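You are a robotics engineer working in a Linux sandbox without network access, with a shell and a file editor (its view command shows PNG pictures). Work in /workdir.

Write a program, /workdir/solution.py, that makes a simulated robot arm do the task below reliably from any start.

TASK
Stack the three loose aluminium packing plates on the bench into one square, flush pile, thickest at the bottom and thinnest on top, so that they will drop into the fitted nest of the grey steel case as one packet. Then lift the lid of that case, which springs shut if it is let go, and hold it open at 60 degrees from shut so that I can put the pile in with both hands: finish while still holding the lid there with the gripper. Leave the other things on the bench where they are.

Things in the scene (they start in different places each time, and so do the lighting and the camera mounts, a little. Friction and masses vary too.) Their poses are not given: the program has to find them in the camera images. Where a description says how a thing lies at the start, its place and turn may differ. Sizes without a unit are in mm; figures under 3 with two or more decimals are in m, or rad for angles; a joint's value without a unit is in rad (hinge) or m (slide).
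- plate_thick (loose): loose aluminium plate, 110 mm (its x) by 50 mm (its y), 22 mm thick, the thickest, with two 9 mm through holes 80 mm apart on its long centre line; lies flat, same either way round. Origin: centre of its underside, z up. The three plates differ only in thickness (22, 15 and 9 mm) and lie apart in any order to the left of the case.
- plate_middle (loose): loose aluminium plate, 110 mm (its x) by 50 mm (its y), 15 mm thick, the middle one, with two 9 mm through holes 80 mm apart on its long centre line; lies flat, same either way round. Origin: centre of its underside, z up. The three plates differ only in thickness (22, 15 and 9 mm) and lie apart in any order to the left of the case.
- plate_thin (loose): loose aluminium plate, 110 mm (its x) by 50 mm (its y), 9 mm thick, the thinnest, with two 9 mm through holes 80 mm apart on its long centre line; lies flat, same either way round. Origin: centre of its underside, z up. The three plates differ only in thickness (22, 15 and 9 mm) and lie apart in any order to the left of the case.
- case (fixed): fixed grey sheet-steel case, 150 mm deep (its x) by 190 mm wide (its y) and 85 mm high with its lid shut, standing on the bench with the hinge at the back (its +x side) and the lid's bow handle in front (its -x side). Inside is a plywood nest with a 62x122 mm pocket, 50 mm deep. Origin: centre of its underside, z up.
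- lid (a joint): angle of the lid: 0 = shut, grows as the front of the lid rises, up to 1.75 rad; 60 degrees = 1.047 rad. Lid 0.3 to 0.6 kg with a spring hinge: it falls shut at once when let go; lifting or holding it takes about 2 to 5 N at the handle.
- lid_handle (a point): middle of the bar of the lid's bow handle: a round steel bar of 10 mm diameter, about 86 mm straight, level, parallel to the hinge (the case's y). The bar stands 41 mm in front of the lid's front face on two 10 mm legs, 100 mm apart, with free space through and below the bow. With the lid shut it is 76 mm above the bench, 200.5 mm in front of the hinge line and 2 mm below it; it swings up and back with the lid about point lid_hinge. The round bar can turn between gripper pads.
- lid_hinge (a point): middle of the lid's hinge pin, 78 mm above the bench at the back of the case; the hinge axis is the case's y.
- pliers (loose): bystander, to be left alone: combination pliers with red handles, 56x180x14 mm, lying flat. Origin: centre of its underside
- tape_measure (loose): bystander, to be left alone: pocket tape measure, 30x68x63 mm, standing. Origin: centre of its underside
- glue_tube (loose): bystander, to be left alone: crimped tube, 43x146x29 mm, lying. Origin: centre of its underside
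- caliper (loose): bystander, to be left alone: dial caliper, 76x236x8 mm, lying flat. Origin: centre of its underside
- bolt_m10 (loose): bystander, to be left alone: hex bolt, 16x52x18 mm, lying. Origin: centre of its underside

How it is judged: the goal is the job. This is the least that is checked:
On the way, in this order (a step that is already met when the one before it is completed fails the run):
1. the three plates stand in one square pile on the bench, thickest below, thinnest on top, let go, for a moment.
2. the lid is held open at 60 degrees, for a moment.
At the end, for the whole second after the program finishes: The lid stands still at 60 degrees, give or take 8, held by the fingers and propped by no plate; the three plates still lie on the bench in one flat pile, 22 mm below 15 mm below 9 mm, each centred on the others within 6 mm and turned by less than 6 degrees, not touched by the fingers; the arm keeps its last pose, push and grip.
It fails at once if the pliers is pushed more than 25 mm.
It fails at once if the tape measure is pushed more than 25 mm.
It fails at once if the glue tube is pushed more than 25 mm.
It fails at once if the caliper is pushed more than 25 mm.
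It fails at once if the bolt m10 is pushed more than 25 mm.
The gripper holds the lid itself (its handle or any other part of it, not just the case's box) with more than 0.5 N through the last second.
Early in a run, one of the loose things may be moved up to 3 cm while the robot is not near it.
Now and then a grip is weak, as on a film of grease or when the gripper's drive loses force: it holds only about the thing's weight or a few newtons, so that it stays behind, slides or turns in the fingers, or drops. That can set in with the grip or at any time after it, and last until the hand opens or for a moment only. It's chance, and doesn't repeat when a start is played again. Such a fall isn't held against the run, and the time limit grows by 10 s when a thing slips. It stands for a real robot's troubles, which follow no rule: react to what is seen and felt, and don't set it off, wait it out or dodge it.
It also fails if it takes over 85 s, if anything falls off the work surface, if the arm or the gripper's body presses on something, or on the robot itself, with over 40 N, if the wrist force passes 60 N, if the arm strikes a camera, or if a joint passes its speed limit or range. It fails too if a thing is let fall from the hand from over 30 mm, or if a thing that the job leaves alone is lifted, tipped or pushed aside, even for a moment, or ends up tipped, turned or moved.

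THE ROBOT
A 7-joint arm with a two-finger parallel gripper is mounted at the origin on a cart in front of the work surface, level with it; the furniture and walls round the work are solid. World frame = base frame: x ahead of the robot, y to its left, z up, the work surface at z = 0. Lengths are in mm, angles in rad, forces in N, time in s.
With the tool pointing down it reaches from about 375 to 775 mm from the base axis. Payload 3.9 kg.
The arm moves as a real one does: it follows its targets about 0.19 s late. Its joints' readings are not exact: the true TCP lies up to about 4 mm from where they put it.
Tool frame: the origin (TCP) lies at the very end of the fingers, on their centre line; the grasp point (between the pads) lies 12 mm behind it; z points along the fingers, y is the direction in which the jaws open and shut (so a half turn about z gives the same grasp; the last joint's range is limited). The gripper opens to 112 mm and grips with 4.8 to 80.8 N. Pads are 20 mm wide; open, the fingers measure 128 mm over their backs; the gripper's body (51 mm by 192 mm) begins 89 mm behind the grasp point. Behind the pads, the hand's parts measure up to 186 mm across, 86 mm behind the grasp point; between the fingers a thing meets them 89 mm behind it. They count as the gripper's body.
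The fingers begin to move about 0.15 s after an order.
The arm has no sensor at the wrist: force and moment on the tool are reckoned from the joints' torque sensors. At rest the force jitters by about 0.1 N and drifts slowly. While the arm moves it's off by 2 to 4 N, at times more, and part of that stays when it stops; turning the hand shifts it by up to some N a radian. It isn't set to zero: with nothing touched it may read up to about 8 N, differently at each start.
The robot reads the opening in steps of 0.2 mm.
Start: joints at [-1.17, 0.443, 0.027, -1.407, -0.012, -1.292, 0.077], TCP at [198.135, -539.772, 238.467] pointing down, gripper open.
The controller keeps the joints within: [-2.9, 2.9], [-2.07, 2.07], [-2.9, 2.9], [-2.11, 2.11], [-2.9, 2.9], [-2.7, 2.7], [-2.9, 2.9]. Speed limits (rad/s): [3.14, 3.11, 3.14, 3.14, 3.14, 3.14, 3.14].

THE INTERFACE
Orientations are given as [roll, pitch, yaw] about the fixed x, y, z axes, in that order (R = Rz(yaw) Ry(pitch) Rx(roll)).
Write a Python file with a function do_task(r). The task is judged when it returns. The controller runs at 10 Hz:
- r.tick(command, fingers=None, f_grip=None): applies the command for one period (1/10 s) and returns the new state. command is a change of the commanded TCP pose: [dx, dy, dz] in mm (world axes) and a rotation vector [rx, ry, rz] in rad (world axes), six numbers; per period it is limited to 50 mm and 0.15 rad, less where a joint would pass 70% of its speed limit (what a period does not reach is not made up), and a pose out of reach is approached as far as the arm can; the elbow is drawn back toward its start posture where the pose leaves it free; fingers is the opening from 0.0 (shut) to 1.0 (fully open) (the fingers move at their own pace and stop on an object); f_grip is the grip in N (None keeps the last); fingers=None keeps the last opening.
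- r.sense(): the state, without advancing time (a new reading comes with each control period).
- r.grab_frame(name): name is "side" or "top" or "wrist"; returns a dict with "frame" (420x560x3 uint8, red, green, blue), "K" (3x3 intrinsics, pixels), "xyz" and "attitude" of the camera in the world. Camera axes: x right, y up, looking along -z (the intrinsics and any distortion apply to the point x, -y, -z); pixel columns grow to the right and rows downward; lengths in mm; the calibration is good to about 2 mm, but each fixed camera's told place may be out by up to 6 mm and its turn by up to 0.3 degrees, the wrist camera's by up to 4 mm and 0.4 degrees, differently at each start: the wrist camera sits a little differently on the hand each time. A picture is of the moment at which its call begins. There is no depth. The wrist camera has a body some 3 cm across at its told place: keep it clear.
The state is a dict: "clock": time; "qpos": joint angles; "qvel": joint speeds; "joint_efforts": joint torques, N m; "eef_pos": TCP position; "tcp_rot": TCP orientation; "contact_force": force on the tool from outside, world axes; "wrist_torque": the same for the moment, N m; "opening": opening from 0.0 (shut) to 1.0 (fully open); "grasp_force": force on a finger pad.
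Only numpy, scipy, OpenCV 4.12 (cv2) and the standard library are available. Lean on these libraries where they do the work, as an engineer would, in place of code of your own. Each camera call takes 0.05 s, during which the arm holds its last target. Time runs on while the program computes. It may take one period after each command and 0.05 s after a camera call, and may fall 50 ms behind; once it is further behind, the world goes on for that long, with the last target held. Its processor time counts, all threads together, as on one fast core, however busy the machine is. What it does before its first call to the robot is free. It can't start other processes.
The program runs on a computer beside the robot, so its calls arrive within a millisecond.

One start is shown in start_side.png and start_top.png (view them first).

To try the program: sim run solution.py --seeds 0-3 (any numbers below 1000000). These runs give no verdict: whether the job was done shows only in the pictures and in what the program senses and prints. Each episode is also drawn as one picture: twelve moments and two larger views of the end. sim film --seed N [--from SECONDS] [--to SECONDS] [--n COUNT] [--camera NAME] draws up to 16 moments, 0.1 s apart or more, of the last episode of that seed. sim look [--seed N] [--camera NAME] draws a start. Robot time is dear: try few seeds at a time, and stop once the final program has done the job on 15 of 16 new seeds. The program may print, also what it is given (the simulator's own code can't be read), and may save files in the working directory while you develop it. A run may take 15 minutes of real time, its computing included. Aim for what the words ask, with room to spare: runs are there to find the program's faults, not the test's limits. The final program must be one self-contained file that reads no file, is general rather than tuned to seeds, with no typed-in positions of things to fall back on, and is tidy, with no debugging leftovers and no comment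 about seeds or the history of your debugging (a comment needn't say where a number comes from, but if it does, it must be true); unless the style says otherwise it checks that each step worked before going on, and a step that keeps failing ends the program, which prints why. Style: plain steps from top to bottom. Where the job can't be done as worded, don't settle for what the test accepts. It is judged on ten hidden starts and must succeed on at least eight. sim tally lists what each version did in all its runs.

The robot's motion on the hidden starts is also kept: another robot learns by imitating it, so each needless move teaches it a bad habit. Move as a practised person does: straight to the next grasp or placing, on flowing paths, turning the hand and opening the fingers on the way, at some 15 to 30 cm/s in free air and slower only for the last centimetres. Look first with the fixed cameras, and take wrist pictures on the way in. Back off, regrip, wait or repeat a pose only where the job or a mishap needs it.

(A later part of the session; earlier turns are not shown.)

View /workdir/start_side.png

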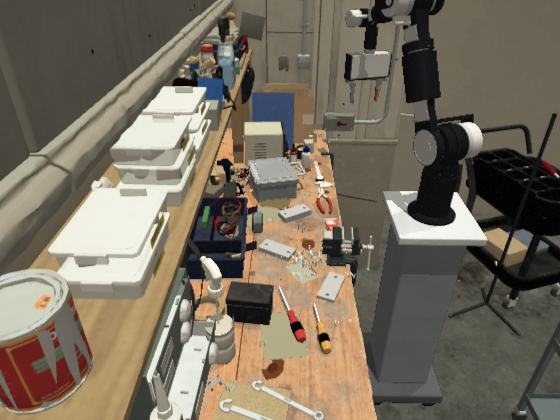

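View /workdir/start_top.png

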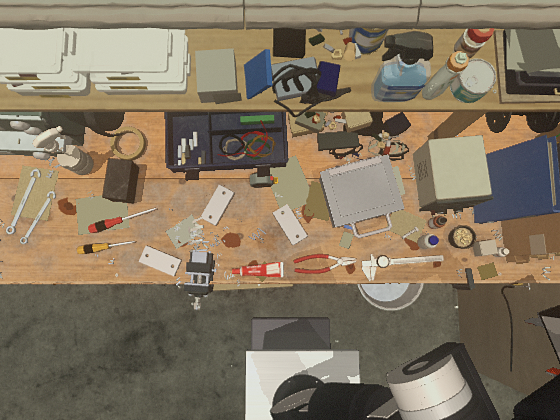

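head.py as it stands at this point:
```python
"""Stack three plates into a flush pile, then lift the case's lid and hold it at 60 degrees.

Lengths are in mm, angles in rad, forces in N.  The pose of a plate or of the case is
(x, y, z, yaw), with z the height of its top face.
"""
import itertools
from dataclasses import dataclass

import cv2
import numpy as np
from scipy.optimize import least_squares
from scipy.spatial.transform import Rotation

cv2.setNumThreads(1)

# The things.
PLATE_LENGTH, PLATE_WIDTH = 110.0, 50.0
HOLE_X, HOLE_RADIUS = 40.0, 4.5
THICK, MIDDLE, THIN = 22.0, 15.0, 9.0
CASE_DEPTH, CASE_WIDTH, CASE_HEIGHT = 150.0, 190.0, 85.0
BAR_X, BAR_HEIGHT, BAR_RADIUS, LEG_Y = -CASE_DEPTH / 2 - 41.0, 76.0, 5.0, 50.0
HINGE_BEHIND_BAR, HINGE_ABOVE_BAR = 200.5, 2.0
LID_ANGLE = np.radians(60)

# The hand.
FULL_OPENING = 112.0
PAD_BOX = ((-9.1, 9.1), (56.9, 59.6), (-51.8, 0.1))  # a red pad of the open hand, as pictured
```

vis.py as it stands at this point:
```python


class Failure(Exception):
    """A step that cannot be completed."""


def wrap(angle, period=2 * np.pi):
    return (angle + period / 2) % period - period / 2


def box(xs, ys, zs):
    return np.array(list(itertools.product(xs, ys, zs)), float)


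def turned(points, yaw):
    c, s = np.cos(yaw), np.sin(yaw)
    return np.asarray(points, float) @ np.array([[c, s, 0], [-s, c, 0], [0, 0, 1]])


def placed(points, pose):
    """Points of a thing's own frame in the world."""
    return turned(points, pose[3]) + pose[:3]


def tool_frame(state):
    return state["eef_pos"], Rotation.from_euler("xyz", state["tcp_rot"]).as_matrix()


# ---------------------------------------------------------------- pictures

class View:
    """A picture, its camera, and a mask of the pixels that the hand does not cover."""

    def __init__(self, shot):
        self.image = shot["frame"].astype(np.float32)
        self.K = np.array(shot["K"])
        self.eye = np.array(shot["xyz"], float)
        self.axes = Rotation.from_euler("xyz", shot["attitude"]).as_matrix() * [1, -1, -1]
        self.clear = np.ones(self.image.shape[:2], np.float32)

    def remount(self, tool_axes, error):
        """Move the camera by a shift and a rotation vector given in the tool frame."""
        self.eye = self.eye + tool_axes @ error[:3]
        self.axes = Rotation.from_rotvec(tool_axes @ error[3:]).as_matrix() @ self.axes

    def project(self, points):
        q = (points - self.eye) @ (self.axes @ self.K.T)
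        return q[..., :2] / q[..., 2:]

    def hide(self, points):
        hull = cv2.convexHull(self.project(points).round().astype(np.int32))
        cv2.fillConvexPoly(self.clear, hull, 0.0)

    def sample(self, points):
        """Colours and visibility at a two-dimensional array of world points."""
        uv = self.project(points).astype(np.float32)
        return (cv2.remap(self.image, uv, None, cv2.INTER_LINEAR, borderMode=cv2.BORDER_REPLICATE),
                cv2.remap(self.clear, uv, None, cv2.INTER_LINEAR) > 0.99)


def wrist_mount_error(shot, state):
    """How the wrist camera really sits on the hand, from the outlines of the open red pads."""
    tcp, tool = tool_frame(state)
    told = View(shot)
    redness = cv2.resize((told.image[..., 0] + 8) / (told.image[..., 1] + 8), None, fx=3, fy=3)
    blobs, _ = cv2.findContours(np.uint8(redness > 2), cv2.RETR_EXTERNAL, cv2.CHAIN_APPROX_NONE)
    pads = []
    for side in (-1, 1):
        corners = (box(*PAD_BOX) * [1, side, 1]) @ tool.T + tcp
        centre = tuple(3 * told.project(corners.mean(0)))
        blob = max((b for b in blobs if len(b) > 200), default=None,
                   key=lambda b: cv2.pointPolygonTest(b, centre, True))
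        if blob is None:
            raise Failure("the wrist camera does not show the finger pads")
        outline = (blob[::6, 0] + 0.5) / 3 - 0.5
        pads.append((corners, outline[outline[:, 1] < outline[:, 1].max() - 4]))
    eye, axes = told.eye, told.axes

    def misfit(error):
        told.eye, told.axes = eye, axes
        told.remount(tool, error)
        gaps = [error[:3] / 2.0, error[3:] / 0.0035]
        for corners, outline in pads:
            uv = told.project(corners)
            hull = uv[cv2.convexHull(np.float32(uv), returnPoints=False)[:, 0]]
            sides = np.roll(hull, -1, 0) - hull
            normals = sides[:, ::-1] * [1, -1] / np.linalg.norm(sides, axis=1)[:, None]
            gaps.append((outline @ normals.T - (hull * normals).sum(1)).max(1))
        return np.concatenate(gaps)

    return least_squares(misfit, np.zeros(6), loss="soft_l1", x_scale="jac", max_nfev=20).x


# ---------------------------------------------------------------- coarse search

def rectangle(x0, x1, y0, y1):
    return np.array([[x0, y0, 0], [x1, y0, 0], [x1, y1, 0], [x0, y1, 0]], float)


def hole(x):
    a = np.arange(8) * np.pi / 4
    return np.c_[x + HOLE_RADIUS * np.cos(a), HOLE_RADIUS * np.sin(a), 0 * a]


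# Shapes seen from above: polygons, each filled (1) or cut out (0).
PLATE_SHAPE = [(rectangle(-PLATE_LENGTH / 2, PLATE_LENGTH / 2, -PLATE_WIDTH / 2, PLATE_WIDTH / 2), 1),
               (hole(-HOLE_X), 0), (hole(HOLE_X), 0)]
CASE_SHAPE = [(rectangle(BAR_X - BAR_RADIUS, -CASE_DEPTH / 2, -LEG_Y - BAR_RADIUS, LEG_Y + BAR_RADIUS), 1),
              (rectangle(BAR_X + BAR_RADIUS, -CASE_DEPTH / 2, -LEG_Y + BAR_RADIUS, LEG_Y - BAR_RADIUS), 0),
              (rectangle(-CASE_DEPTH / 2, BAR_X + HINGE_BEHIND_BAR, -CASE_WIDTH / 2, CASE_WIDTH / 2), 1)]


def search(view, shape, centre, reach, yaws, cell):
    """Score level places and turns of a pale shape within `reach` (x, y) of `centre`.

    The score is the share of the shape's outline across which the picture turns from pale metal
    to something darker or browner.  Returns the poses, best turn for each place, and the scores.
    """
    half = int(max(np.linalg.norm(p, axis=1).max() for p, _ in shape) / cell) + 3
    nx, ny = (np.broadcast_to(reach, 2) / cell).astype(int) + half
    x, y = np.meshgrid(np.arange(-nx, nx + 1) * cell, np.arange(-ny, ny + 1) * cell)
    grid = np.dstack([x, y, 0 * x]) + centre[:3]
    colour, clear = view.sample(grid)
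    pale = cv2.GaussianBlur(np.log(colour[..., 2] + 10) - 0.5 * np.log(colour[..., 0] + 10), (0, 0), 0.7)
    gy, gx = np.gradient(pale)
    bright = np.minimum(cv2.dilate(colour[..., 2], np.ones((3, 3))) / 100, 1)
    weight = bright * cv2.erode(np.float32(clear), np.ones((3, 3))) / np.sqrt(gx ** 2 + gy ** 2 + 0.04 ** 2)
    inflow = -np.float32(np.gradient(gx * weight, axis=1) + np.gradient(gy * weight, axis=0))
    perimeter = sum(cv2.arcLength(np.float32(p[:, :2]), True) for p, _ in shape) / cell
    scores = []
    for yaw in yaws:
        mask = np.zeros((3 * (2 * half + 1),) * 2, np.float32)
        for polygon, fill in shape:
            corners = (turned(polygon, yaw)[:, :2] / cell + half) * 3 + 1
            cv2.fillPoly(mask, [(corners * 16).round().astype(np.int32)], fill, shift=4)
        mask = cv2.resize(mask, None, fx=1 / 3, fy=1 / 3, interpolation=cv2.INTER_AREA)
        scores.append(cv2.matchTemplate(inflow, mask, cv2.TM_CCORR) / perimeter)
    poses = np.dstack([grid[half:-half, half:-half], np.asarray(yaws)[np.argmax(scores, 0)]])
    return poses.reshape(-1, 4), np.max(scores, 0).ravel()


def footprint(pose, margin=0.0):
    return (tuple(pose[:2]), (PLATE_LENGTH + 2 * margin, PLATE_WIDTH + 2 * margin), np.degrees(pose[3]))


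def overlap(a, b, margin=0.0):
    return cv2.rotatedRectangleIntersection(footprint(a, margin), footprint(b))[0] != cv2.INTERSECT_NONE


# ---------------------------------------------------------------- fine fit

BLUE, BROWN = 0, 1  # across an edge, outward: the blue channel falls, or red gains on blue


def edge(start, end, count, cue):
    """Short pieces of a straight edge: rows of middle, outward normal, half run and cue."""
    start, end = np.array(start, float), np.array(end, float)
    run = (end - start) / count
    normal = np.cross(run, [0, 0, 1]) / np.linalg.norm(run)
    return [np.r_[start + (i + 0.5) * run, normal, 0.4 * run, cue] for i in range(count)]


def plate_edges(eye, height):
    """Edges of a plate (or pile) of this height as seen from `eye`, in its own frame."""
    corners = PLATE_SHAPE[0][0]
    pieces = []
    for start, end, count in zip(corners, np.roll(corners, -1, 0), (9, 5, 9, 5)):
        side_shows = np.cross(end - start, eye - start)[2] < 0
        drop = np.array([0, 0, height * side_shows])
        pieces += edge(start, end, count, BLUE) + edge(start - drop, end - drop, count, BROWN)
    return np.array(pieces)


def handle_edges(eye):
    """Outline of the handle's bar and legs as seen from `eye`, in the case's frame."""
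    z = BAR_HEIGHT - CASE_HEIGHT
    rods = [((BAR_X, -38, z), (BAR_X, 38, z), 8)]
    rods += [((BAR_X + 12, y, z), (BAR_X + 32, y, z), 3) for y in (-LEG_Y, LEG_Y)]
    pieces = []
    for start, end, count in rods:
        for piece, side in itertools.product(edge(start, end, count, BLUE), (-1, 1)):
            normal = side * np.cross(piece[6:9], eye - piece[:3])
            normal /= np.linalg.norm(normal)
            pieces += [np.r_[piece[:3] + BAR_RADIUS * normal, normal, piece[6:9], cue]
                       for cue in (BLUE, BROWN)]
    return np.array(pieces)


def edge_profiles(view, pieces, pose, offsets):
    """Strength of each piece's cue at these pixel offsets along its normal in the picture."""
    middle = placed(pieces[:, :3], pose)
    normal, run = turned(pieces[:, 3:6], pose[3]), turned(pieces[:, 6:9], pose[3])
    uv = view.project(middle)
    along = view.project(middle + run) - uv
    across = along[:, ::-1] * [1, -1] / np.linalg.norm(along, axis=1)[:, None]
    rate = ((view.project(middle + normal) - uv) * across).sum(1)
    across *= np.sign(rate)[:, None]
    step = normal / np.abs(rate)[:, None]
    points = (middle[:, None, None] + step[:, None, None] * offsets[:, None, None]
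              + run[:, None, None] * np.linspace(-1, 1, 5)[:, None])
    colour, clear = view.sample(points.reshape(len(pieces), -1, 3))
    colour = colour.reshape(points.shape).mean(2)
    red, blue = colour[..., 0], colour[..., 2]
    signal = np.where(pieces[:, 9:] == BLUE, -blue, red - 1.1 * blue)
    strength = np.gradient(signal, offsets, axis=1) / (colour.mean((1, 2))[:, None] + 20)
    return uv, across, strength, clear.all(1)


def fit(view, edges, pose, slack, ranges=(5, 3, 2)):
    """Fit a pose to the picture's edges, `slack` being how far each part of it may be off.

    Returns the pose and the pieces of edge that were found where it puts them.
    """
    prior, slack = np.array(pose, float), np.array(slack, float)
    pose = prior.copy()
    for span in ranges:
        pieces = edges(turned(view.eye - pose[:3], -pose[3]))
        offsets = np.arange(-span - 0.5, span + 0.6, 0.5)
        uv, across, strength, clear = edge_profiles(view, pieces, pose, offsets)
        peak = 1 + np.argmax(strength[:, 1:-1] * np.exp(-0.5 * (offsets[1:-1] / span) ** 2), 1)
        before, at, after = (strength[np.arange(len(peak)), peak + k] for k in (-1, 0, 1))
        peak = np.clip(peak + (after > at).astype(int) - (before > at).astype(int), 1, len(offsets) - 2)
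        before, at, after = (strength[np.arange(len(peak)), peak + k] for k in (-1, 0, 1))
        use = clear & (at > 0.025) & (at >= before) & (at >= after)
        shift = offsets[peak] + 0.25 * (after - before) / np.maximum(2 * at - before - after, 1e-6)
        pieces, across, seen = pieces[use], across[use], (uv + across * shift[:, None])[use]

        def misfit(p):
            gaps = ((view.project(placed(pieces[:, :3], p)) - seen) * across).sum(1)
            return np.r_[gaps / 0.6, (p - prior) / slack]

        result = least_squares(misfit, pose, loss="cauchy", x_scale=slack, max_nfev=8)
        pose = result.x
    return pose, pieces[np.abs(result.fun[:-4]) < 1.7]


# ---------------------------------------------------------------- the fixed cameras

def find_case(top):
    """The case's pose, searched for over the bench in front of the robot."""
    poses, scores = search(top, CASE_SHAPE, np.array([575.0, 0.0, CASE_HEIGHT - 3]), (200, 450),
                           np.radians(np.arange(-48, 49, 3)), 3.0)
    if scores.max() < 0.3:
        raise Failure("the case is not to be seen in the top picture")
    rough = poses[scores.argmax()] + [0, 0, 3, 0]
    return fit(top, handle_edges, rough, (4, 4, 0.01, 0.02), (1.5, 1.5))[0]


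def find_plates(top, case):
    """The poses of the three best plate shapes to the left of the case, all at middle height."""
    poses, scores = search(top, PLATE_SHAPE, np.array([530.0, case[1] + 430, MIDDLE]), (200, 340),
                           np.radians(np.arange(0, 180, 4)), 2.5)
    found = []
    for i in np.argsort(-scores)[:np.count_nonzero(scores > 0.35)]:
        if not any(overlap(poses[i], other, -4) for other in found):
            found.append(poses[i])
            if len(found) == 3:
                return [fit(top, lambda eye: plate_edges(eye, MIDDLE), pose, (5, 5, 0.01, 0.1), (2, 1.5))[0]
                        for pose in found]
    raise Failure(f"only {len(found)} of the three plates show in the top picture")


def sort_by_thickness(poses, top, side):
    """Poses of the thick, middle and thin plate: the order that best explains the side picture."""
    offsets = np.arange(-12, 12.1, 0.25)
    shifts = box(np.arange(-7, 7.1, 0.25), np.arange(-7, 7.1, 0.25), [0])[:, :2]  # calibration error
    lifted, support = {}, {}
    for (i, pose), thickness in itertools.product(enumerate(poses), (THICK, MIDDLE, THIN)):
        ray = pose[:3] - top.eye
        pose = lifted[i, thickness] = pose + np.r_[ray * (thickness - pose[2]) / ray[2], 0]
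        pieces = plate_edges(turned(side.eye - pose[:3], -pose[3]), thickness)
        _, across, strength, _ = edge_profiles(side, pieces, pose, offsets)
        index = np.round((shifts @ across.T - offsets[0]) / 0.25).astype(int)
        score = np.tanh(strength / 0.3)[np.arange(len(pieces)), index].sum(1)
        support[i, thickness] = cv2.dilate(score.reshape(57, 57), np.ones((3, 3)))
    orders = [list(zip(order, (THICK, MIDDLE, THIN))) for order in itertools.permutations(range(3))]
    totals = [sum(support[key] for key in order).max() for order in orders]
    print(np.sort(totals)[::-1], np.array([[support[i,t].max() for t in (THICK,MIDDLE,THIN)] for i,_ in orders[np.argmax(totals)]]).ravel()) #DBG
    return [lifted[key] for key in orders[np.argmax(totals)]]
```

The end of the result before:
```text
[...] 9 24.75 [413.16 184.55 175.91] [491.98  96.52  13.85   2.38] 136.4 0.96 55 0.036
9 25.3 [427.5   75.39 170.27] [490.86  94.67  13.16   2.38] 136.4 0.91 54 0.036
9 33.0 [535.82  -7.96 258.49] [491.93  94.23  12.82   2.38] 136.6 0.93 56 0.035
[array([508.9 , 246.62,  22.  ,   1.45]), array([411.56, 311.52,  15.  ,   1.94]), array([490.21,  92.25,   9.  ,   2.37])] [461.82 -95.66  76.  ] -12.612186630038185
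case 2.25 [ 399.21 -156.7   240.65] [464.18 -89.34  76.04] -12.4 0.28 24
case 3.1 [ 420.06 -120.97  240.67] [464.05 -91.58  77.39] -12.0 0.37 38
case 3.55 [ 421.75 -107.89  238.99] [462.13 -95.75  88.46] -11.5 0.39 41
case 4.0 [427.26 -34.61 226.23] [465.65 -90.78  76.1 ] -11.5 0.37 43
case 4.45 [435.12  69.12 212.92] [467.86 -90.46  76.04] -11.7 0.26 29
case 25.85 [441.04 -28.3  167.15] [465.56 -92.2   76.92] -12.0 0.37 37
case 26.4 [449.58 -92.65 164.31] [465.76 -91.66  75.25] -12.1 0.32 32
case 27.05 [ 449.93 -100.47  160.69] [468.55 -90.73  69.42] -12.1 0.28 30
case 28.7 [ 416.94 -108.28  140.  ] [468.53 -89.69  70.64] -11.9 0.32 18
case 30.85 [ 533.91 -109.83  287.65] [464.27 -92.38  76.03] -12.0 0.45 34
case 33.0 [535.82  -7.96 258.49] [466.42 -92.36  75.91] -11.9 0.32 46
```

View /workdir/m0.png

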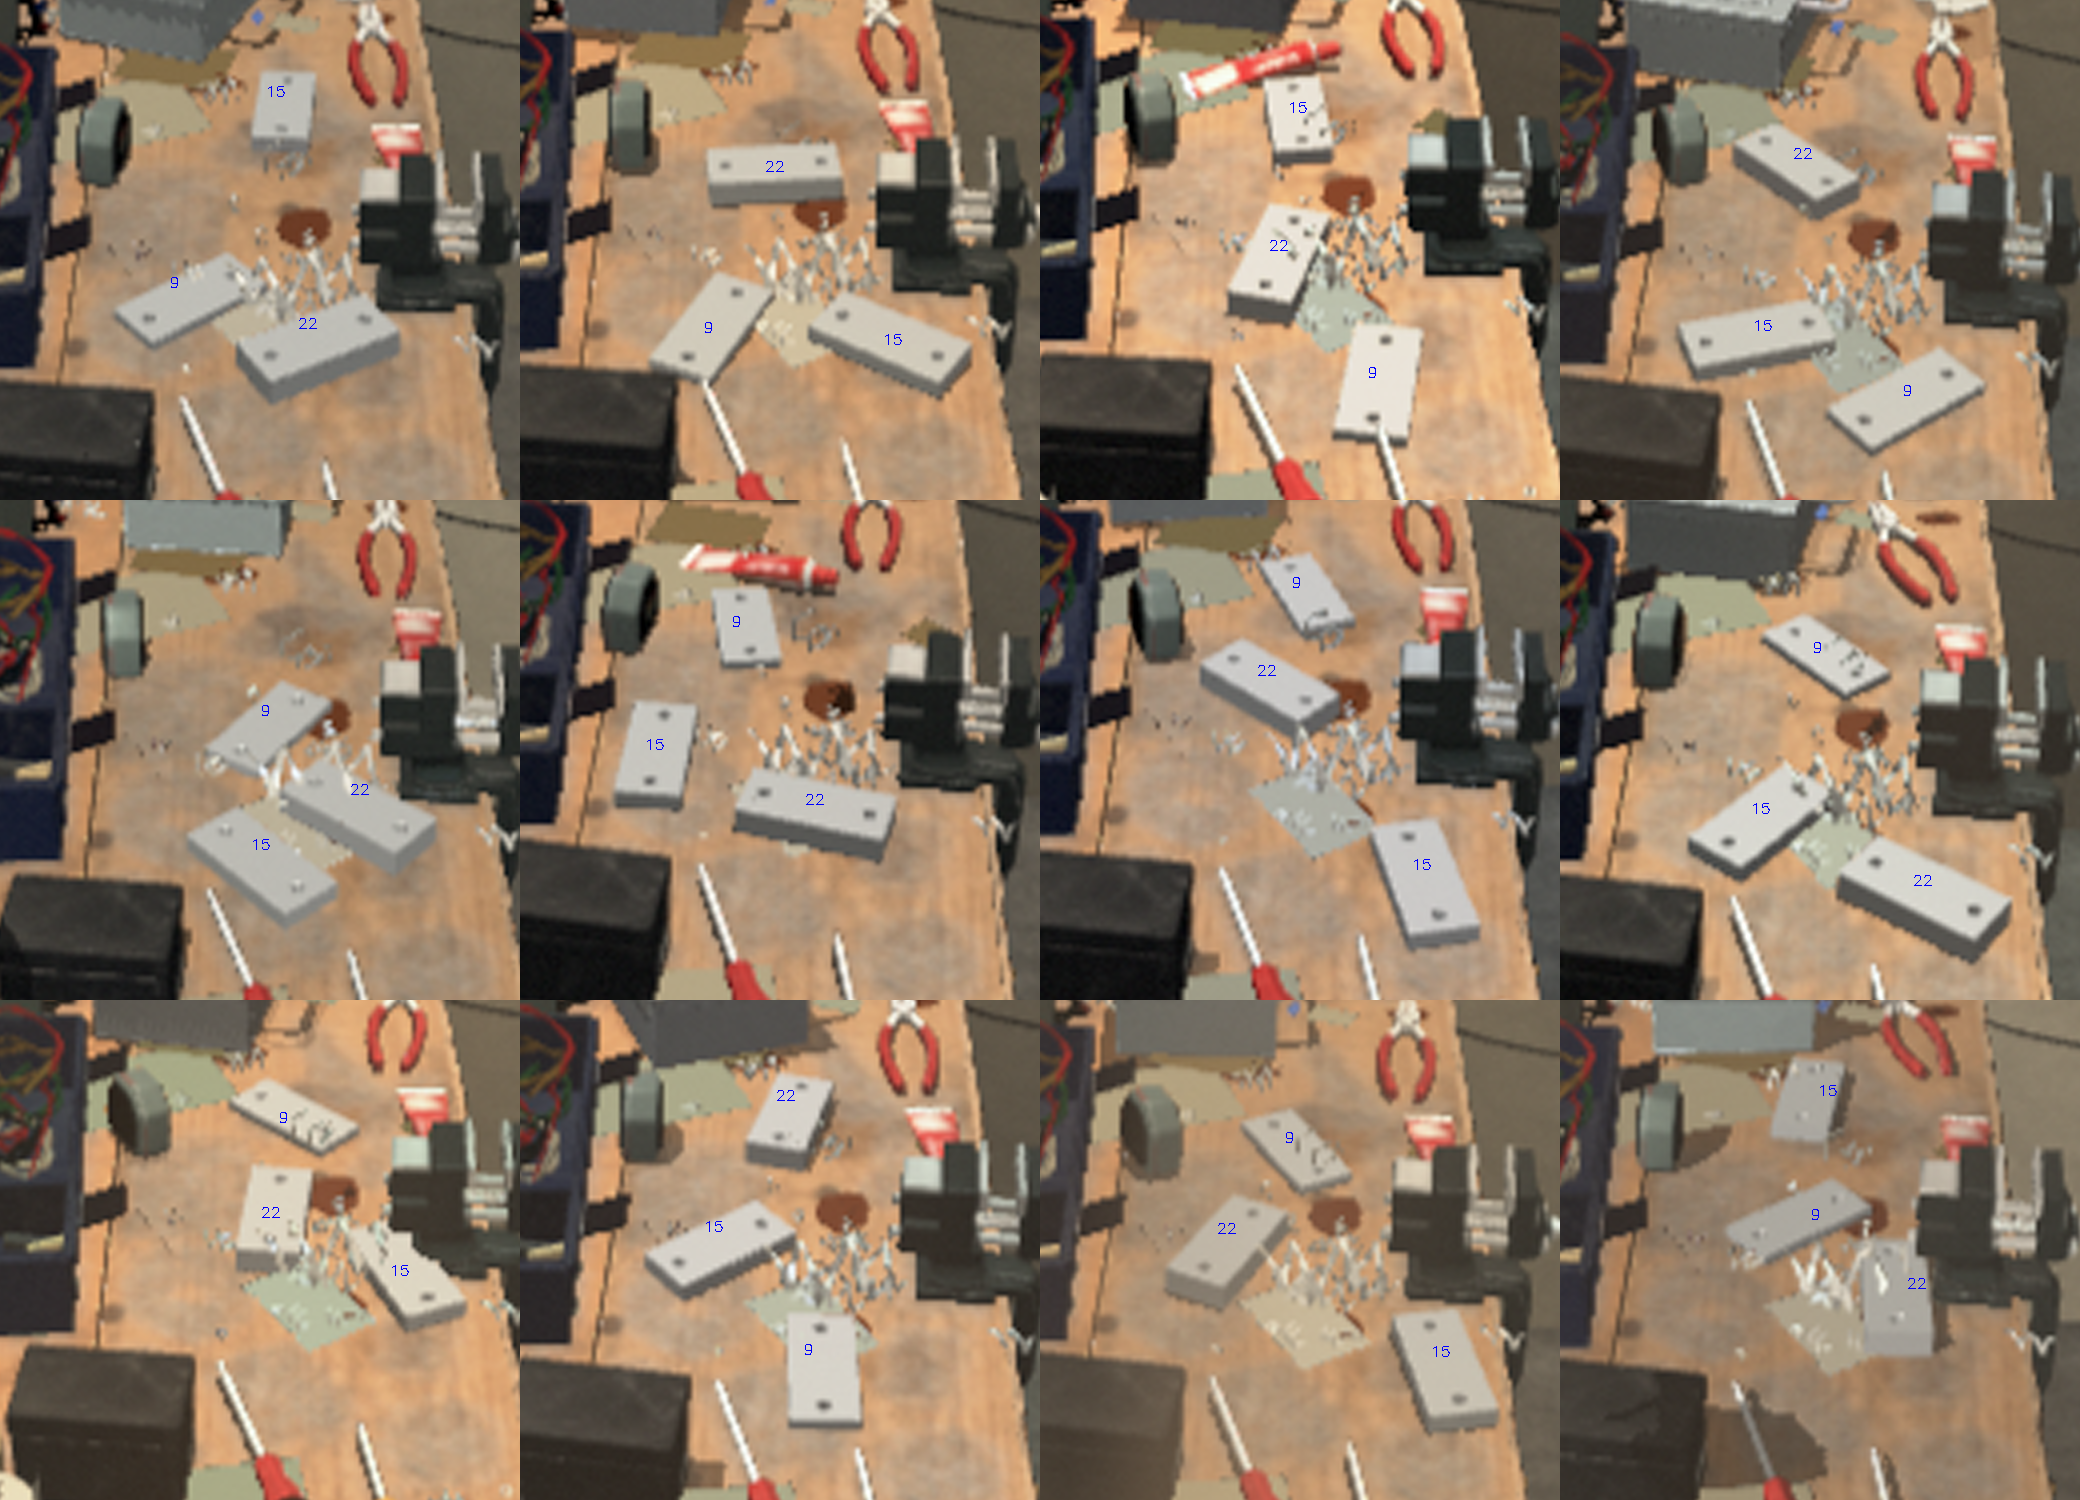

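```bash
cd /workdir; cat > solution.py <<'E'
"""Stack three plates into a flush pile, then lift the case's lid and hold it at 60 degrees.

Lengths are in mm, angles in rad, forces in N, and durations in ticks of 0.1 s.  The pose of a
plate or of the case is (x, y, z, yaw), with z the height of its top face.
"""
import itertools
from dataclasses import dataclass

import cv2
import numpy as np
from scipy.optimize import least_squares
from scipy.signal.windows import tukey
from scipy.spatial.transform import Rotation

cv2.setNumThreads(1)

# The things.
PLATE_LENGTH, PLATE_WIDTH = 110.0, 50.0
HOLE_X, HOLE_RADIUS = 40.0, 4.5
THICK, MIDDLE, THIN = 22.0, 15.0, 9.0
CASE_DEPTH, CASE_WIDTH, CASE_HEIGHT = 150.0, 190.0, 85.0
BAR_X, BAR_HEIGHT, BAR_RADIUS, LEG_Y = -CASE_DEPTH / 2 - 41.0, 76.0, 5.0, 50.0
HINGE_BEHIND_BAR, HINGE_ABOVE_BAR = 200.5, 2.0
LID_ANGLE = np.radians(60)

# The hand.
FULL_OPENING, PLATE_OPENING, BAR_OPENING = 112.0, 63.0, 32.0
PAD_BOX = ((-9.1, 9.1), (56.9, 59.6), (-51.8, 0.1))  # a red pad of the open hand, as pictured
PLATE_GRIP, BAR_GRIP = 30.0, 22.0
BAR_DEPTH = 20.0      # how far behind the finger tips the bar is held
FINAL_TILT = 0.45     # leans the hand clear of the shelf and puts one finger under the bar
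WRIST_RANGE = 2.55    # the hand's yaw to either side of the arm's own direction

# Motion.
SPEED, TURN_SPEED = 28.0, 0.11   # per tick
CARRY_HEIGHT = 78.0              # of the finger tips, above everything loose on the bench
SQUARE_SHIFT, SQUARE_TURN = 2.5, np.radians(2.5)
MAX_PLATE_MOVES, MAX_LID_TRIES = 8, 4


class Failure(Exception):
    """A step that cannot be completed."""


# ---------------------------------------------------------------- geometry

def wrap(angle, period=2 * np.pi):
    return (angle + period / 2) % period - period / 2


def box(xs, ys, zs):
    return np.array(list(itertools.product(xs, ys, zs)), float)


def turned(points, yaw):
    c, s = np.cos(yaw), np.sin(yaw)
    return np.asarray(points, float) @ np.array([[c, s, 0], [-s, c, 0], [0, 0, 1]])


def placed(points, pose):
    """Points of a thing's own frame, in the world."""
    return turned(points, pose[3]) + pose[:3]


def local(points, pose):
    """Points of the world, in a thing's own frame."""
    return turned(points - pose[:3], -pose[3])


def difference(a, b):
    """Level distance and turn between two plate poses."""
    return np.linalg.norm(a[:2] - b[:2]), abs(wrap(a[3] - b[3], np.pi))


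def overlap(a, b, size=(PLATE_LENGTH, PLATE_WIDTH)):
    """Whether a rectangle of this size at pose `a` overlaps a plate at pose `b`."""
    return cv2.rotatedRectangleIntersection(
        (tuple(a[:2]), size, np.degrees(a[3])),
        (tuple(b[:2]), (PLATE_LENGTH, PLATE_WIDTH), np.degrees(b[3])))[0] != cv2.INTERSECT_NONE


def rectangle(x0, x1, y0, y1):
    return np.array([[x0, y0, 0], [x1, y0, 0], [x1, y1, 0], [x0, y1, 0]], float)


def hole(x):
    a = -np.arange(8) * np.pi / 4
    return np.c_[x + HOLE_RADIUS * np.cos(a), HOLE_RADIUS * np.sin(a), 0 * a]


# Shapes seen from above: polygons, each filled (1) or cut out (0).
PLATE_OUTLINE = rectangle(-PLATE_LENGTH / 2, PLATE_LENGTH / 2, -PLATE_WIDTH / 2, PLATE_WIDTH / 2)
PLATE_SHAPE = [(PLATE_OUTLINE, 1), (hole(-HOLE_X), 0), (hole(HOLE_X), 0)]
HANDLE_SHAPE = [(rectangle(BAR_X - BAR_RADIUS, -CASE_DEPTH / 2, -LEG_Y - BAR_RADIUS, LEG_Y + BAR_RADIUS), 1),
                (rectangle(BAR_X + BAR_RADIUS, -CASE_DEPTH / 2, -LEG_Y + BAR_RADIUS, LEG_Y - BAR_RADIUS), 0)]
CASE_SHAPE = HANDLE_SHAPE + [
    (rectangle(-CASE_DEPTH / 2, BAR_X + HINGE_BEHIND_BAR, -CASE_WIDTH / 2, CASE_WIDTH / 2), 1)]
BAR = np.array([BAR_X, 0, BAR_HEIGHT - CASE_HEIGHT])


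@dataclass(eq=False)
class Plate:
    name: str
    thickness: float
    pose: np.ndarray
    fresh: bool = False  # whether the wrist camera has measured `pose` since it was last in doubt


# ---------------------------------------------------------------- pictures

class View:
    """A camera, its picture if one was taken, and a mask of the pixels the hand leaves clear."""

    def __init__(self, K, eye, axes, image=None):
        self.K, self.eye, self.axes = K, eye, axes
        self.image = None if image is None else image.astype(np.float32)
        self.clear = np.ones((420, 560), np.float32)

    @classmethod
    def of(cls, shot):
        axes = Rotation.from_euler("xyz", shot["attitude"]).as_matrix() * [1, -1, -1]
        return cls(np.array(shot["K"]), np.array(shot["xyz"], float), axes, shot["frame"])

    def project(self, points):
        q = (points - self.eye) @ (self.axes @ self.K.T)
        return q[..., :2] / q[..., 2:]

    def hide(self, points):
        cv2.fillConvexPoly(self.clear, cv2.convexHull(self.project(points).round().astype(np.int32)), 0.0)

    def shows(self, points):
        """Which of a two-dimensional array of world points are in plain view."""
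        return cv2.remap(self.clear, np.float32(self.project(points)), None, cv2.INTER_LINEAR) > 0.99

    def colours(self, points):
        return cv2.remap(self.image, np.float32(self.project(points)), None, cv2.INTER_LINEAR,
                         borderMode=cv2.BORDER_REPLICATE)


class WristCamera:
    """The wrist camera, calibrated on the red pads of the open hand."""

    def __init__(self, arm):
        self.arm = arm
        tcp, tool = arm.tool_frame()
        told = View.of(arm.robot.grab_frame("wrist"))
        self.K = told.K
        self.told_eye, self.told_axes = (told.eye - tcp) @ tool, tool.T @ told.axes
        redness = cv2.resize((told.image[..., 0] + 8) / (told.image[..., 1] + 8), None, fx=3, fy=3)
        blobs, _ = cv2.findContours(np.uint8(redness > 2), cv2.RETR_EXTERNAL, cv2.CHAIN_APPROX_NONE)
        blobs = [blob for blob in blobs if len(blob) > 200]
        if len(blobs) < 2:
            raise Failure("the wrist camera does not show the finger pads")
        pads = []
        for side in (-1, 1):
            corners = box(*PAD_BOX) * [1, side, 1]
            centre = tuple(3 * told.project(tcp + tool @ corners.mean(0)))
            blob = max(blobs, key=lambda b: cv2.pointPolygonTest(b, centre, True))
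            outline = (blob[::6, 0] + 0.5) / 3 - 0.5
            pads.append((corners, outline[outline[:, 1] < outline[:, 1].max() - 4]))

        def mount(error):
            return self.told_eye + error[:3], Rotation.from_rotvec(error[3:]).as_matrix() @ self.told_axes

        def misfit(error):
            view, gaps = View(self.K, *mount(error)), [error[:3] / 2.0, error[3:] / 0.0035]
            for corners, outline in pads:
                uv = view.project(corners)
                hull = uv[cv2.convexHull(np.float32(uv), returnPoints=False)[:, 0]]
                sides = np.roll(hull, -1, 0) - hull
                normals = sides[:, ::-1] * [1, -1] / np.linalg.norm(sides, axis=1)[:, None]
                gaps.append((outline @ normals.T - (hull * normals).sum(1)).max(1))
            return np.concatenate(gaps)

        self.eye, self.axes = mount(least_squares(misfit, np.zeros(6), loss="soft_l1",
                                                  x_scale="jac", max_nfev=20).x)

    def view(self, tcp, tool, image=None, holding=False):
        """The view from this tool frame, with the hand and any plate in it masked."""
        view = View(self.K, tcp + tool @ self.eye, tool @ self.axes, image)
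        half = self.arm.opening / 2
        finger = np.r_[box((-12, 12), (half - 1, half + 10), [1]), box((-16, 16), (half - 1, half + 50), [-80])]
        parts = [finger, finger * [1, -1, 1], box((-40, 26), (-150, 150), [-101])]
        if holding:
            parts.append(box((-58, 58), (-27, 27), (-13, 6)) + [-self.arm.grip_offset, 0, 0])
        for part in parts:
            view.hide(tcp + part @ tool.T)
        return view

    def would_show(self, points, holding=False):
        """The share of these points that a picture taken now would show."""
        return self.view(*self.arm.tool_frame(), holding=holding).shows(points[None]).mean()

    def picture(self, holding=False):
        told = View.of(self.arm.robot.grab_frame("wrist"))
        tool = told.axes @ self.told_axes.T
        return self.view(told.eye - tool @ self.told_eye, tool, told.image, holding)


# ---------------------------------------------------------------- finding shapes in a picture

def search(view, shape, centre, reach, yaws, cell):
    """Score level places and turns of a pale shape within `reach` (x, y) of `centre`.

    The score is the share of the shape's outline across which the picture turns from pale metal
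    to something darker or browner.  Returns poses and their scores, the best first.
    """
    half = int(max(np.linalg.norm(polygon, axis=1).max() for polygon, _ in shape) / cell) + 3
    nx, ny = (np.broadcast_to(reach, 2) / cell).astype(int) + half
    x, y = np.meshgrid(np.arange(-nx, nx + 1) * cell, np.arange(-ny, ny + 1) * cell)
    grid = np.dstack([x, y, 0 * x]) + centre[:3]
    colour, near = view.colours(grid), np.ones((3, 3))
    pale = cv2.GaussianBlur(np.log(colour[..., 2] + 10) - 0.5 * np.log(colour[..., 0] + 10), (0, 0), 0.7)
    gy, gx = np.gradient(pale)
    weight = (np.minimum(cv2.dilate(colour[..., 2], near) / 100, 1)
              * cv2.erode(np.float32(view.shows(grid)), near) / np.sqrt(gx ** 2 + gy ** 2 + 0.04 ** 2))
    inflow = -np.float32(np.gradient(gx * weight, axis=1) + np.gradient(gy * weight, axis=0))
    perimeter = sum(cv2.arcLength(np.float32(polygon[:, :2]), True) for polygon, _ in shape) / cell
    scores = []
    for yaw in yaws:
        mask = np.zeros((3 * (2 * half + 1),) * 2, np.float32)
        for polygon, fill in shape:
            corners = (turned(polygon, yaw)[:, :2] / cell + half) * 3 + 1
            cv2.fillPoly(mask, [(corners * 16).round().astype(np.int32)], fill, shift=4)
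        mask = cv2.resize(mask, None, fx=1 / 3, fy=1 / 3, interpolation=cv2.INTER_AREA)
        scores.append(cv2.matchTemplate(inflow, mask, cv2.TM_CCORR) / perimeter)
    poses = np.dstack([grid[half:-half, half:-half], np.asarray(yaws)[np.argmax(scores, 0)]]).reshape(-1, 4)
    scores = np.max(scores, 0).ravel()
    order = np.argsort(-scores)
    return poses[order], scores[order]


BLUE, BROWN = 0, 1  # the cue going outward across an edge: blue falls, or red gains on blue
GLARE = 0.2         # pixels by which bright metal looks larger than it is


def edge(start, end, count, cue):
    """Short pieces of a straight edge, as rows of middle (3), outward normal (3), half run (3), cue."""
    start, end = np.array(start, float), np.array(end, float)
    run = (end - start) / count
    normal = np.array([run[1], -run[0], 0]) / np.linalg.norm(run)
    return [np.concatenate([start + (i + 0.5) * run, normal, 0.4 * run, [cue]]) for i in range(count)]


def plate_edges(pose, eye, height):
    """Edges of a plate or pile of this height as seen from `eye`, in its own frame."""
    eye, pieces = local(eye, pose), []
    for start, end, count in zip(PLATE_OUTLINE, np.roll(PLATE_OUTLINE, -1, 0), (9, 5, 9, 5)):
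        side_shows = np.cross(end - start, eye - start)[2] < 0
        drop = np.array([0, 0, height * side_shows])
        pieces += edge(start, end, count, BLUE) + edge(start - drop, end - drop, count, BROWN)
    for rim, _ in PLATE_SHAPE[1:]:
        for start, end in zip(rim, np.roll(rim, -1, 0)):
            pieces += edge(start, end, 1, BLUE)
    return np.array(pieces)


def handle_edges(pose, eye):
    """Outline of the handle's bar and legs as seen from `eye`, in the case's frame."""
    eye, pieces = local(eye, pose), []
    rods = [(BAR - [0, 38, 0], BAR + [0, 38, 0], 8)]
    rods += [(BAR + [12, y, 0], BAR + [32, y, 0], 3) for y in (-LEG_Y, LEG_Y)]
    for start, end, count in rods:
        for piece in edge(start, end, count, BLUE):
            normal = np.cross(piece[6:9], eye - piece[:3])
            normal /= np.linalg.norm(normal)
            pieces += [np.concatenate([piece[:3] + BAR_RADIUS * n, n, piece[6:9], [cue]])
                       for n in (normal, -normal) for cue in (BLUE, BROWN)]
    return np.array(pieces)


def edge_profiles(view, pieces, pose, offsets):
    """For each piece: its pixel, its normal in the picture, its cue's strength at these pixel
    offsets along that normal, and whether it is in plain view."""
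    middle = placed(pieces[:, :3], pose)
    normal, run = turned(pieces[:, 3:6], pose[3]), turned(pieces[:, 6:9], pose[3])
    uv = view.project(middle)
    along = view.project(middle + run) - uv
    across = along[:, ::-1] * [1, -1] / np.linalg.norm(along, axis=1)[:, None]
    rate = ((view.project(middle + normal) - uv) * across).sum(1, keepdims=True)
    points = (middle[:, None, None] + (normal / np.abs(rate))[:, None, None] * offsets[:, None, None]
              + run[:, None, None] * np.linspace(-1, 1, 5)[:, None])
    rows = points.reshape(len(pieces), -1, 3)
    colour = view.colours(rows).reshape(points.shape).mean(2)
    red, blue = colour[..., 0], colour[..., 2]
    signal = np.where(pieces[:, 9:] == BLUE, -blue, red - 1.1 * blue)
    strength = np.gradient(signal, offsets, axis=1) / (colour.mean((1, 2))[:, None] + 20)
    return uv, across * np.sign(rate), strength, view.shows(rows).all(1)


@dataclass
class Fit:
    pose: np.ndarray
    found: int    # pieces of edge found where the pose puts them
    sound: bool   # whether they are enough to trust it


def fit(view, pieces, start, slack, spans=(5, 3, 2)):
    """Fit a pose to the picture's edges; `slack` is how far each part of `start` may be off."""
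    pose, slack, rows = start, np.array(slack, float), np.arange(len(pieces))
    for span in spans:
        offsets = np.arange(-span - 0.5, span + 0.6, 0.5)
        uv, across, strength, clear = edge_profiles(view, pieces, pose, offsets)
        before, at, after = strength[:, :-2], strength[:, 1:-1], strength[:, 2:]
        crest = (at >= before) & (at >= after) & (at > 0.025)
        peak = np.argmax(crest * at * np.exp(-0.5 * (offsets[1:-1] / span) ** 2), 1)
        before, at, after = before[rows, peak], at[rows, peak], after[rows, peak]
        shift = offsets[1 + peak] + 0.25 * (after - before) / np.maximum(2 * at - before - after, 1e-6)
        use = clear & crest[rows, peak]
        seen = uv + across * (shift - GLARE)[:, None]

        def gaps(p):
            return ((view.project(placed(pieces[use, :3], p)) - seen[use]) * across[use]).sum(1)

        def misfit(p):
            gap = gaps(p) / 0.6
            return np.concatenate([np.sign(gap) * np.sqrt(np.log1p(gap ** 2)), (p - start) / slack])

        pose = least_squares(misfit, pose, x_scale=slack, max_nfev=6).x
    good = pieces[use][np.abs(gaps(pose)) < 1.0]
    facing = (np.abs(good[:, 3:5]) > 0.7).sum(0)
    return Fit(pose, len(good), len(good) >= max(20, 0.5 * clear.sum()) and facing.min() >= 4)


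# ---------------------------------------------------------------- the fixed cameras

def find_case(top):
    """The case's pose, searched for over the bench in front of the robot."""
    poses, scores = search(top, CASE_SHAPE, np.array([575.0, 0.0, CASE_HEIGHT - 3]), (200, 450),
                           np.radians(np.arange(-48, 49, 3)), 3.0)
    if scores[0] < 0.35:
        raise Failure("the case does not show in the top picture")
    rough = np.r_[poses[0, :2], CASE_HEIGHT, poses[0, 3]]
    return fit(top, handle_edges(rough, top.eye), rough, (4, 4, 0.01, 0.02), (1.5, 1.5)).pose


def find_plates(top, case):
    """Poses of the three best plate shapes to the left of the case, all taken at middle height."""
    poses, scores = search(top, PLATE_SHAPE, np.array([530.0, case[1] + 430, MIDDLE]), (200, 340),
                           np.radians(np.arange(0, 180, 4)), 2.5)
    found = []
    for pose in poses[scores > 0.35]:
        if not any(overlap(pose, other, (PLATE_LENGTH - 8, PLATE_WIDTH - 8)) for other in found):
            found.append(fit(top, plate_edges(pose, top.eye, MIDDLE), pose, (5, 5, 0.01, 0.1), (2, 1.5)).pose)
            if len(found) == 3:
                return found
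    raise Failure(f"only {len(found)} of the three plates show in the top picture")


def sort_by_thickness(poses, top, side):
    """The thick, middle and thin plate, in the order that best explains the side picture."""
    offsets = np.arange(-12, 12.1, 0.25)
    shifts = np.arange(-7, 7.1, 0.25)  # of the whole picture, for the cameras' calibration errors
    shifts = np.dstack(np.meshgrid(shifts, shifts))
    lifted, support = {}, {}
    for (i, pose), thickness in itertools.product(enumerate(poses), (THICK, MIDDLE, THIN)):
        ray = pose[:3] - top.eye
        pose = lifted[i, thickness] = pose + np.r_[ray * (thickness - pose[2]) / ray[2], 0]
        pieces = plate_edges(pose, side.eye, thickness)
        _, across, strength, _ = edge_profiles(side, pieces, pose, offsets)
        index = np.round((shifts @ across.T - offsets[0]) / 0.25).astype(int)
        score = np.tanh(strength / 0.3)[np.arange(len(pieces)), index].sum(2)
        support[i, thickness] = cv2.dilate(score, np.ones((3, 3)))
    orders = [list(zip(order, (THICK, MIDDLE, THIN))) for order in itertools.permutations(range(3))]
    best = max(orders, key=lambda order: sum(support[key] for key in order).max())
    return [Plate(name, key[1], lifted[key]) for name, key in zip(("thick", "middle", "thin"), best)]


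# ---------------------------------------------------------------- the arm

class Arm:
    """Moves the hand by overlapping smooth strokes.

    The hand's pose is (radius, bearing, z, yaw, tilt), so that long strokes swing round the base;
    tilt is about the tool's x axis.  `plan` holds the pose's change for each coming tick.
    """

    def __init__(self, robot):
        self.robot = robot
        self.state = robot.sense()
        self.pose = np.r_[self.polar(self.state["eef_pos"]), self.state["tcp_rot"][2], 0.0]
        self.plan = np.zeros((0, 5))
        self.fingers, self.grip = FULL_OPENING, PLATE_GRIP
        self.grip_offset = 0.0  # of the TCP from the held plate's centre, along the tool's x
        self.forces = [self.state["contact_force"]]

    @staticmethod
    def polar(point):
        return np.array([np.hypot(point[0], point[1]), np.arctan2(point[1], point[0]), point[2]])

    @staticmethod
    def frame(pose):
        radius, bearing, z, yaw, tilt = pose
        return (np.array([radius * np.cos(bearing), radius * np.sin(bearing), z]),
                Rotation.from_euler("xyz", [np.pi + tilt, 0, yaw]))

    @property
    def goal(self):
        return self.pose + self.plan.sum(0)

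    @property
    def opening(self):
        return self.state["opening"] * FULL_OPENING

    def tool_frame(self):
        return self.state["eef_pos"], Rotation.from_euler("xyz", self.state["tcp_rot"]).as_matrix()

    def resting_force(self):
        return np.median(self.forces[-5:], axis=0)

    def step_to(self, pose):
        (here, facing), (there, to_face) = self.frame(self.pose), self.frame(pose)
        command = np.r_[there - here, (to_face * facing.inv()).as_rotvec()]
        self.state = self.robot.tick(command, fingers=self.fingers / FULL_OPENING, f_grip=self.grip)
        self.pose = pose
        self.forces.append(self.state["contact_force"])

    def tick(self, count=1):
        for _ in range(count):
            change, self.plan = self.plan[:1].sum(0), self.plan[1:]
            self.step_to(self.pose + change)

    def stop(self):
        self.plan = self.plan[:0]

    def stroke(self, change, ticks, delay=0):
        """Lay a stroke with smooth ends over those already planned."""
        speeds = tukey(ticks + 2, min(1.0, 9 / (ticks + 1)))[1:-1]
        self.plan = np.pad(self.plan, ((0, max(0, delay + ticks - len(self.plan))), (0, 0)))
        self.plan[delay:delay + ticks] += np.outer(speeds / speeds.sum(), change)

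    @staticmethod
    def ticks_for(distance, turn=0.0):
        cruise = max(abs(distance) / SPEED, abs(turn) / TURN_SPEED)
        return max(3, int(np.ceil(cruise + min(3.5, 2 * np.sqrt(cruise)))))

    def rise(self, z, ticks=None, delay=0):
        """Plan a vertical stroke, up or down, to this height."""
        change = z - self.goal[2]
        self.stroke([0, 0, change, 0, 0], ticks or self.ticks_for(change), delay)

    def shift(self, point, yaw, ticks=0, delay=0):
        """Plan a level stroke to above this point, hand upright.  Returns the tick at which it ends."""
        goal = self.goal
        change = np.r_[self.polar(point)[:2], goal[2], yaw, 0] - goal
        distance = np.hypot(change[0], change[1] * goal[0])
        ticks = max(ticks, self.ticks_for(distance, np.abs(change[3:]).max()))
        self.stroke(change, ticks, delay)
        return delay + ticks

    def travel(self, point, yaw, clearance, fall_ticks=0):
        """Plan one arch: up to `clearance`, across, and down to `point` as the crossing ends."""
        if np.linalg.norm(self.frame(self.goal)[0][:2] - point[:2]) < 15 and abs(yaw - self.goal[3]) < 0.2:
            clearance = point[2]
        if self.goal[2] < clearance:
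            self.rise(clearance)
        heights = self.pose[2] + np.r_[0, np.cumsum(self.plan[:, 2])]
        end = self.shift(point, yaw, delay=int(np.argmax(heights >= clearance - 45)))
        ticks = max(fall_ticks, self.ticks_for(self.goal[2] - point[2]) + 1)
        self.rise(point[2], ticks, max(0, end + 2 - ticks))

    def yaw_choices(self, point, yaw):
        """The hand's yaws that line it up with `yaw` at this point, within the wrist's range."""
        bearing = self.polar(point)[1]
        nearest = bearing + wrap(yaw - bearing, np.pi)
        return [y for y in nearest + np.array([-np.pi, 0, np.pi]) if abs(y - bearing) < WRIST_RANGE]

    def feel_down(self, limit, rest):
        """Run the plan until something pushes up by `limit`; then ease off.  True if it did."""
        while len(self.plan):
            self.tick()
            if self.state["contact_force"][2] - rest[2] > limit:
                self.stop()
                self.stroke([0, 0, self.state["eef_pos"][2] + 0.3 - self.pose[2], 0, 0], 1)
                return True
        return False

    def close(self, grip):
        """Shut the fingers until they stand still."""
        self.fingers, self.grip = 0.0, grip
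        self.tick(2)
        for _ in range(12):
            before = self.opening
            self.tick()
            if abs(self.opening - before) < 0.5 and (self.state["grasp_force"] > 1 or self.opening < 2):
                return

    def open(self, opening):
        """Open the fingers until they are clear of what they held."""
        self.fingers = opening
        for _ in range(12):
            self.tick()
            if self.opening > opening - 8:
                return


# ---------------------------------------------------------------- the job

class Job:
    def __init__(self, robot):
        self.arm = Arm(robot)
        self.top, side = View.of(robot.grab_frame("top")), View.of(robot.grab_frame("side"))
        self.camera = WristCamera(self.arm)
        self.case = find_case(self.top)
        self.plates = sort_by_thickness(find_plates(self.top, self.case), self.top, side)
        self.bench = 0.0  # the bench's height as the arm reckons it

    def say(self, text):
        print(f"{self.arm.state['clock']:5.1f} s: {text}")

    # ---- looking

    def measure(self, plate, view):
        """Measure a plate, or the pile it tops, near its last known pose.  True if it was seen."""
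        known, height = plate.pose, max(plate.thickness, plate.pose[2] - self.bench)
        poses, _ = search(view, PLATE_SHAPE, known, 45, known[3] + np.radians(np.arange(-18, 19, 3)), 2.0)
        pieces = plate_edges(known, view.eye, height)
        best = max((fit(view, pieces, start, (4, 4, 2, 0.05)) for start in (known, poses[0])),
                   key=lambda f: f.found)
        if best.sound:
            plate.pose, plate.fresh = best.pose, True
        return best.sound

    def watch(self, plate, holding=False):
        """Measure a plate if enough of it is in the wrist camera's view.  True if it was seen."""
        outline = placed(plate_edges(plate.pose, self.top.eye, 0)[:, :3], plate.pose)
        return (self.camera.would_show(outline, holding) > 0.55
                and self.measure(plate, self.camera.picture(holding)))

    def find_again(self, plate):
        """Find a plate that has slipped from the fingers or is not where it was expected."""
        arm, others = self.arm, [p for p in self.plates if p is not plate]
        arm.fingers, plate.fresh = PLATE_OPENING, False
        yaw = arm.goal[3]
        for back, height in ((0, 0), (35, 130), (-40, 220)):
            if height:
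                arm.travel(np.r_[(plate.pose[:3] - turned([back, 0, 0], yaw))[:2], height], yaw, height)
            arm.tick(len(arm.plan) + 1)
            view, fits = self.camera.picture(), []
            for floor in [self.bench] + [p.pose[2] for p in others if difference(p.pose, plate.pose)[0] < 130]:
                centre = np.r_[plate.pose[:2], floor + plate.thickness]
                poses, _ = search(view, PLATE_SHAPE, centre, 40 + height / 2, np.radians(np.arange(0, 180, 5)), 2.5)
                for _ in range(2):
                    fits.append(fit(view, plate_edges(poses[0], view.eye, plate.thickness), poses[0], (5, 5, 6, 0.1)))
                    poses = poses[np.linalg.norm(poses[:, :2] - poses[0, :2], axis=1) > 25]
            fits = [f for f in fits if f.sound and not any(
                difference(f.pose, p.pose)[0] < 35 and f.pose[2] < p.pose[2] + plate.thickness / 2 for p in others)]
            if fits:
                plate.pose, plate.fresh = max(fits, key=lambda f: f.found).pose, True
                return
        raise Failure(f"the {plate.name} plate cannot be found again")

    # ---- plates

    def grip_point(self, plate):
        """Where along the plate to grip it: the middle, unless something is in a finger's way."""
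        def obstruction(along):
            cost = abs(along) / 150
            for side in (-1, 1):
                spot = placed([along, side * (PLATE_OPENING / 2 + 3), 0], plate.pose)
                finger = np.r_[spot, plate.pose[3]]
                cost += sum(overlap(finger, p.pose, (26, 16)) for p in self.plates
                            if p is not plate and p.pose[2] > plate.pose[2] - plate.thickness + 3)
                red, green, _ = self.top.colours(placed(box(range(-12, 13, 3), range(-6, 7, 3), [0]), finger)[None])[0].T
                cost += np.mean((np.maximum(red, green) < 80) | (red > 3 * green))  # dark or red things
            return cost
        return min((0, -15, 15, -30, 30), key=obstruction)

    def choose_yaw(self, plate, base):
        """The hand's yaw for the grip: little turning, and `base` ahead of the camera on the carry."""
        arm, way = self.arm, base.pose[:3] - plate.pose[:3]
        now = arm.goal[3] - arm.goal[1] + arm.polar(plate.pose)[1]

        def cost(yaws):
            pick, place = yaws
            blind = not base.fresh and turned(way, -(pick + place) / 2)[0] < -0.2 * np.linalg.norm(way)
            return abs(pick - now) + 1.5 * abs(place - pick) + 4 * blind
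        return min(itertools.product(arm.yaw_choices(plate.pose, plate.pose[3]),
                                     arm.yaw_choices(base.pose, base.pose[3])), key=cost)[0]

    def fly_in(self, look, aim):
        """Run the planned travel, correcting it whenever `look` has measured the target anew."""
        arm, wait = self.arm, 0
        while len(arm.plan) > 3:
            arm.tick()
            wait -= 1
            if len(arm.plan) == 3 or (wait <= 0 and 5 < len(arm.plan) < 16):
                if look():
                    point, yaw = aim()
                    far = np.linalg.norm(point[:2] - arm.frame(arm.goal)[0][:2]) > 4 or abs(yaw - arm.goal[3]) > 0.05
                    arm.shift(point, yaw, max(len(arm.plan) - 2, 6 if far else 3))
                    wait = 4

    def pick(self, plate, base):
        """Grip a plate.  Returns the TCP's height above the plate's underside, or None if it failed."""
        arm = self.arm
        depth = min(plate.thickness - 2.5, 11.0)
        yaw = self.choose_yaw(plate, base)
        along = self.grip_point(plate) * np.sign(np.cos(yaw - plate.pose[3]))

        def aim():
            lined_up = yaw + wrap(plate.pose[3] - yaw, np.pi)
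            return plate.pose[:3] + turned([along, 0, 0], lined_up), lined_up

        arm.fingers, plate.fresh = PLATE_OPENING, False
        arm.travel(aim()[0] + [0, 0, 45], yaw, CARRY_HEIGHT + 15, fall_ticks=int((arm.goal[2] - 60) / 14))
        self.fly_in(lambda: self.watch(plate), aim)
        if not plate.fresh:
            self.say(f"the {plate.name} plate is not where it was")
            return None
        if abs(plate.pose[2] - plate.thickness) < 6.5:
            self.bench = plate.pose[2] - plate.thickness
        rest = arm.resting_force()
        arm.rise(plate.pose[2] - depth, 8)
        if arm.feel_down(7, rest) and arm.state["eef_pos"][2] > plate.pose[2] - 3:
            self.say(f"a finger met something beside the {plate.name} plate")
            return None
        arm.close(PLATE_GRIP)
        if abs(arm.opening - PLATE_WIDTH) > 3:
            self.say(f"the fingers did not shut on the {plate.name} plate")
            return None
        tcp = arm.frame(arm.goal)[0]
        arm.grip_offset = turned(tcp - plate.pose[:3], -arm.goal[3])[0]
        return tcp[2] - plate.pose[2] + plate.thickness

    def put_on(self, plate, base, above):
        """Carry the held plate, TCP `above` its underside, onto `base`.  False if it slipped out."""
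        arm = self.arm
        yaw = min(arm.yaw_choices(base.pose, base.pose[3]), key=lambda y: abs(y - arm.goal[3]))

        def aim():
            lined_up = yaw + wrap(base.pose[3] - yaw, np.pi)
            return base.pose[:3] + turned([arm.grip_offset, 0, above], lined_up), lined_up

        def look():
            if arm.opening < PLATE_WIDTH - 4:
                raise Slip
            return self.watch(base, holding=True)
        raise NotImplementedError
E
echo
```

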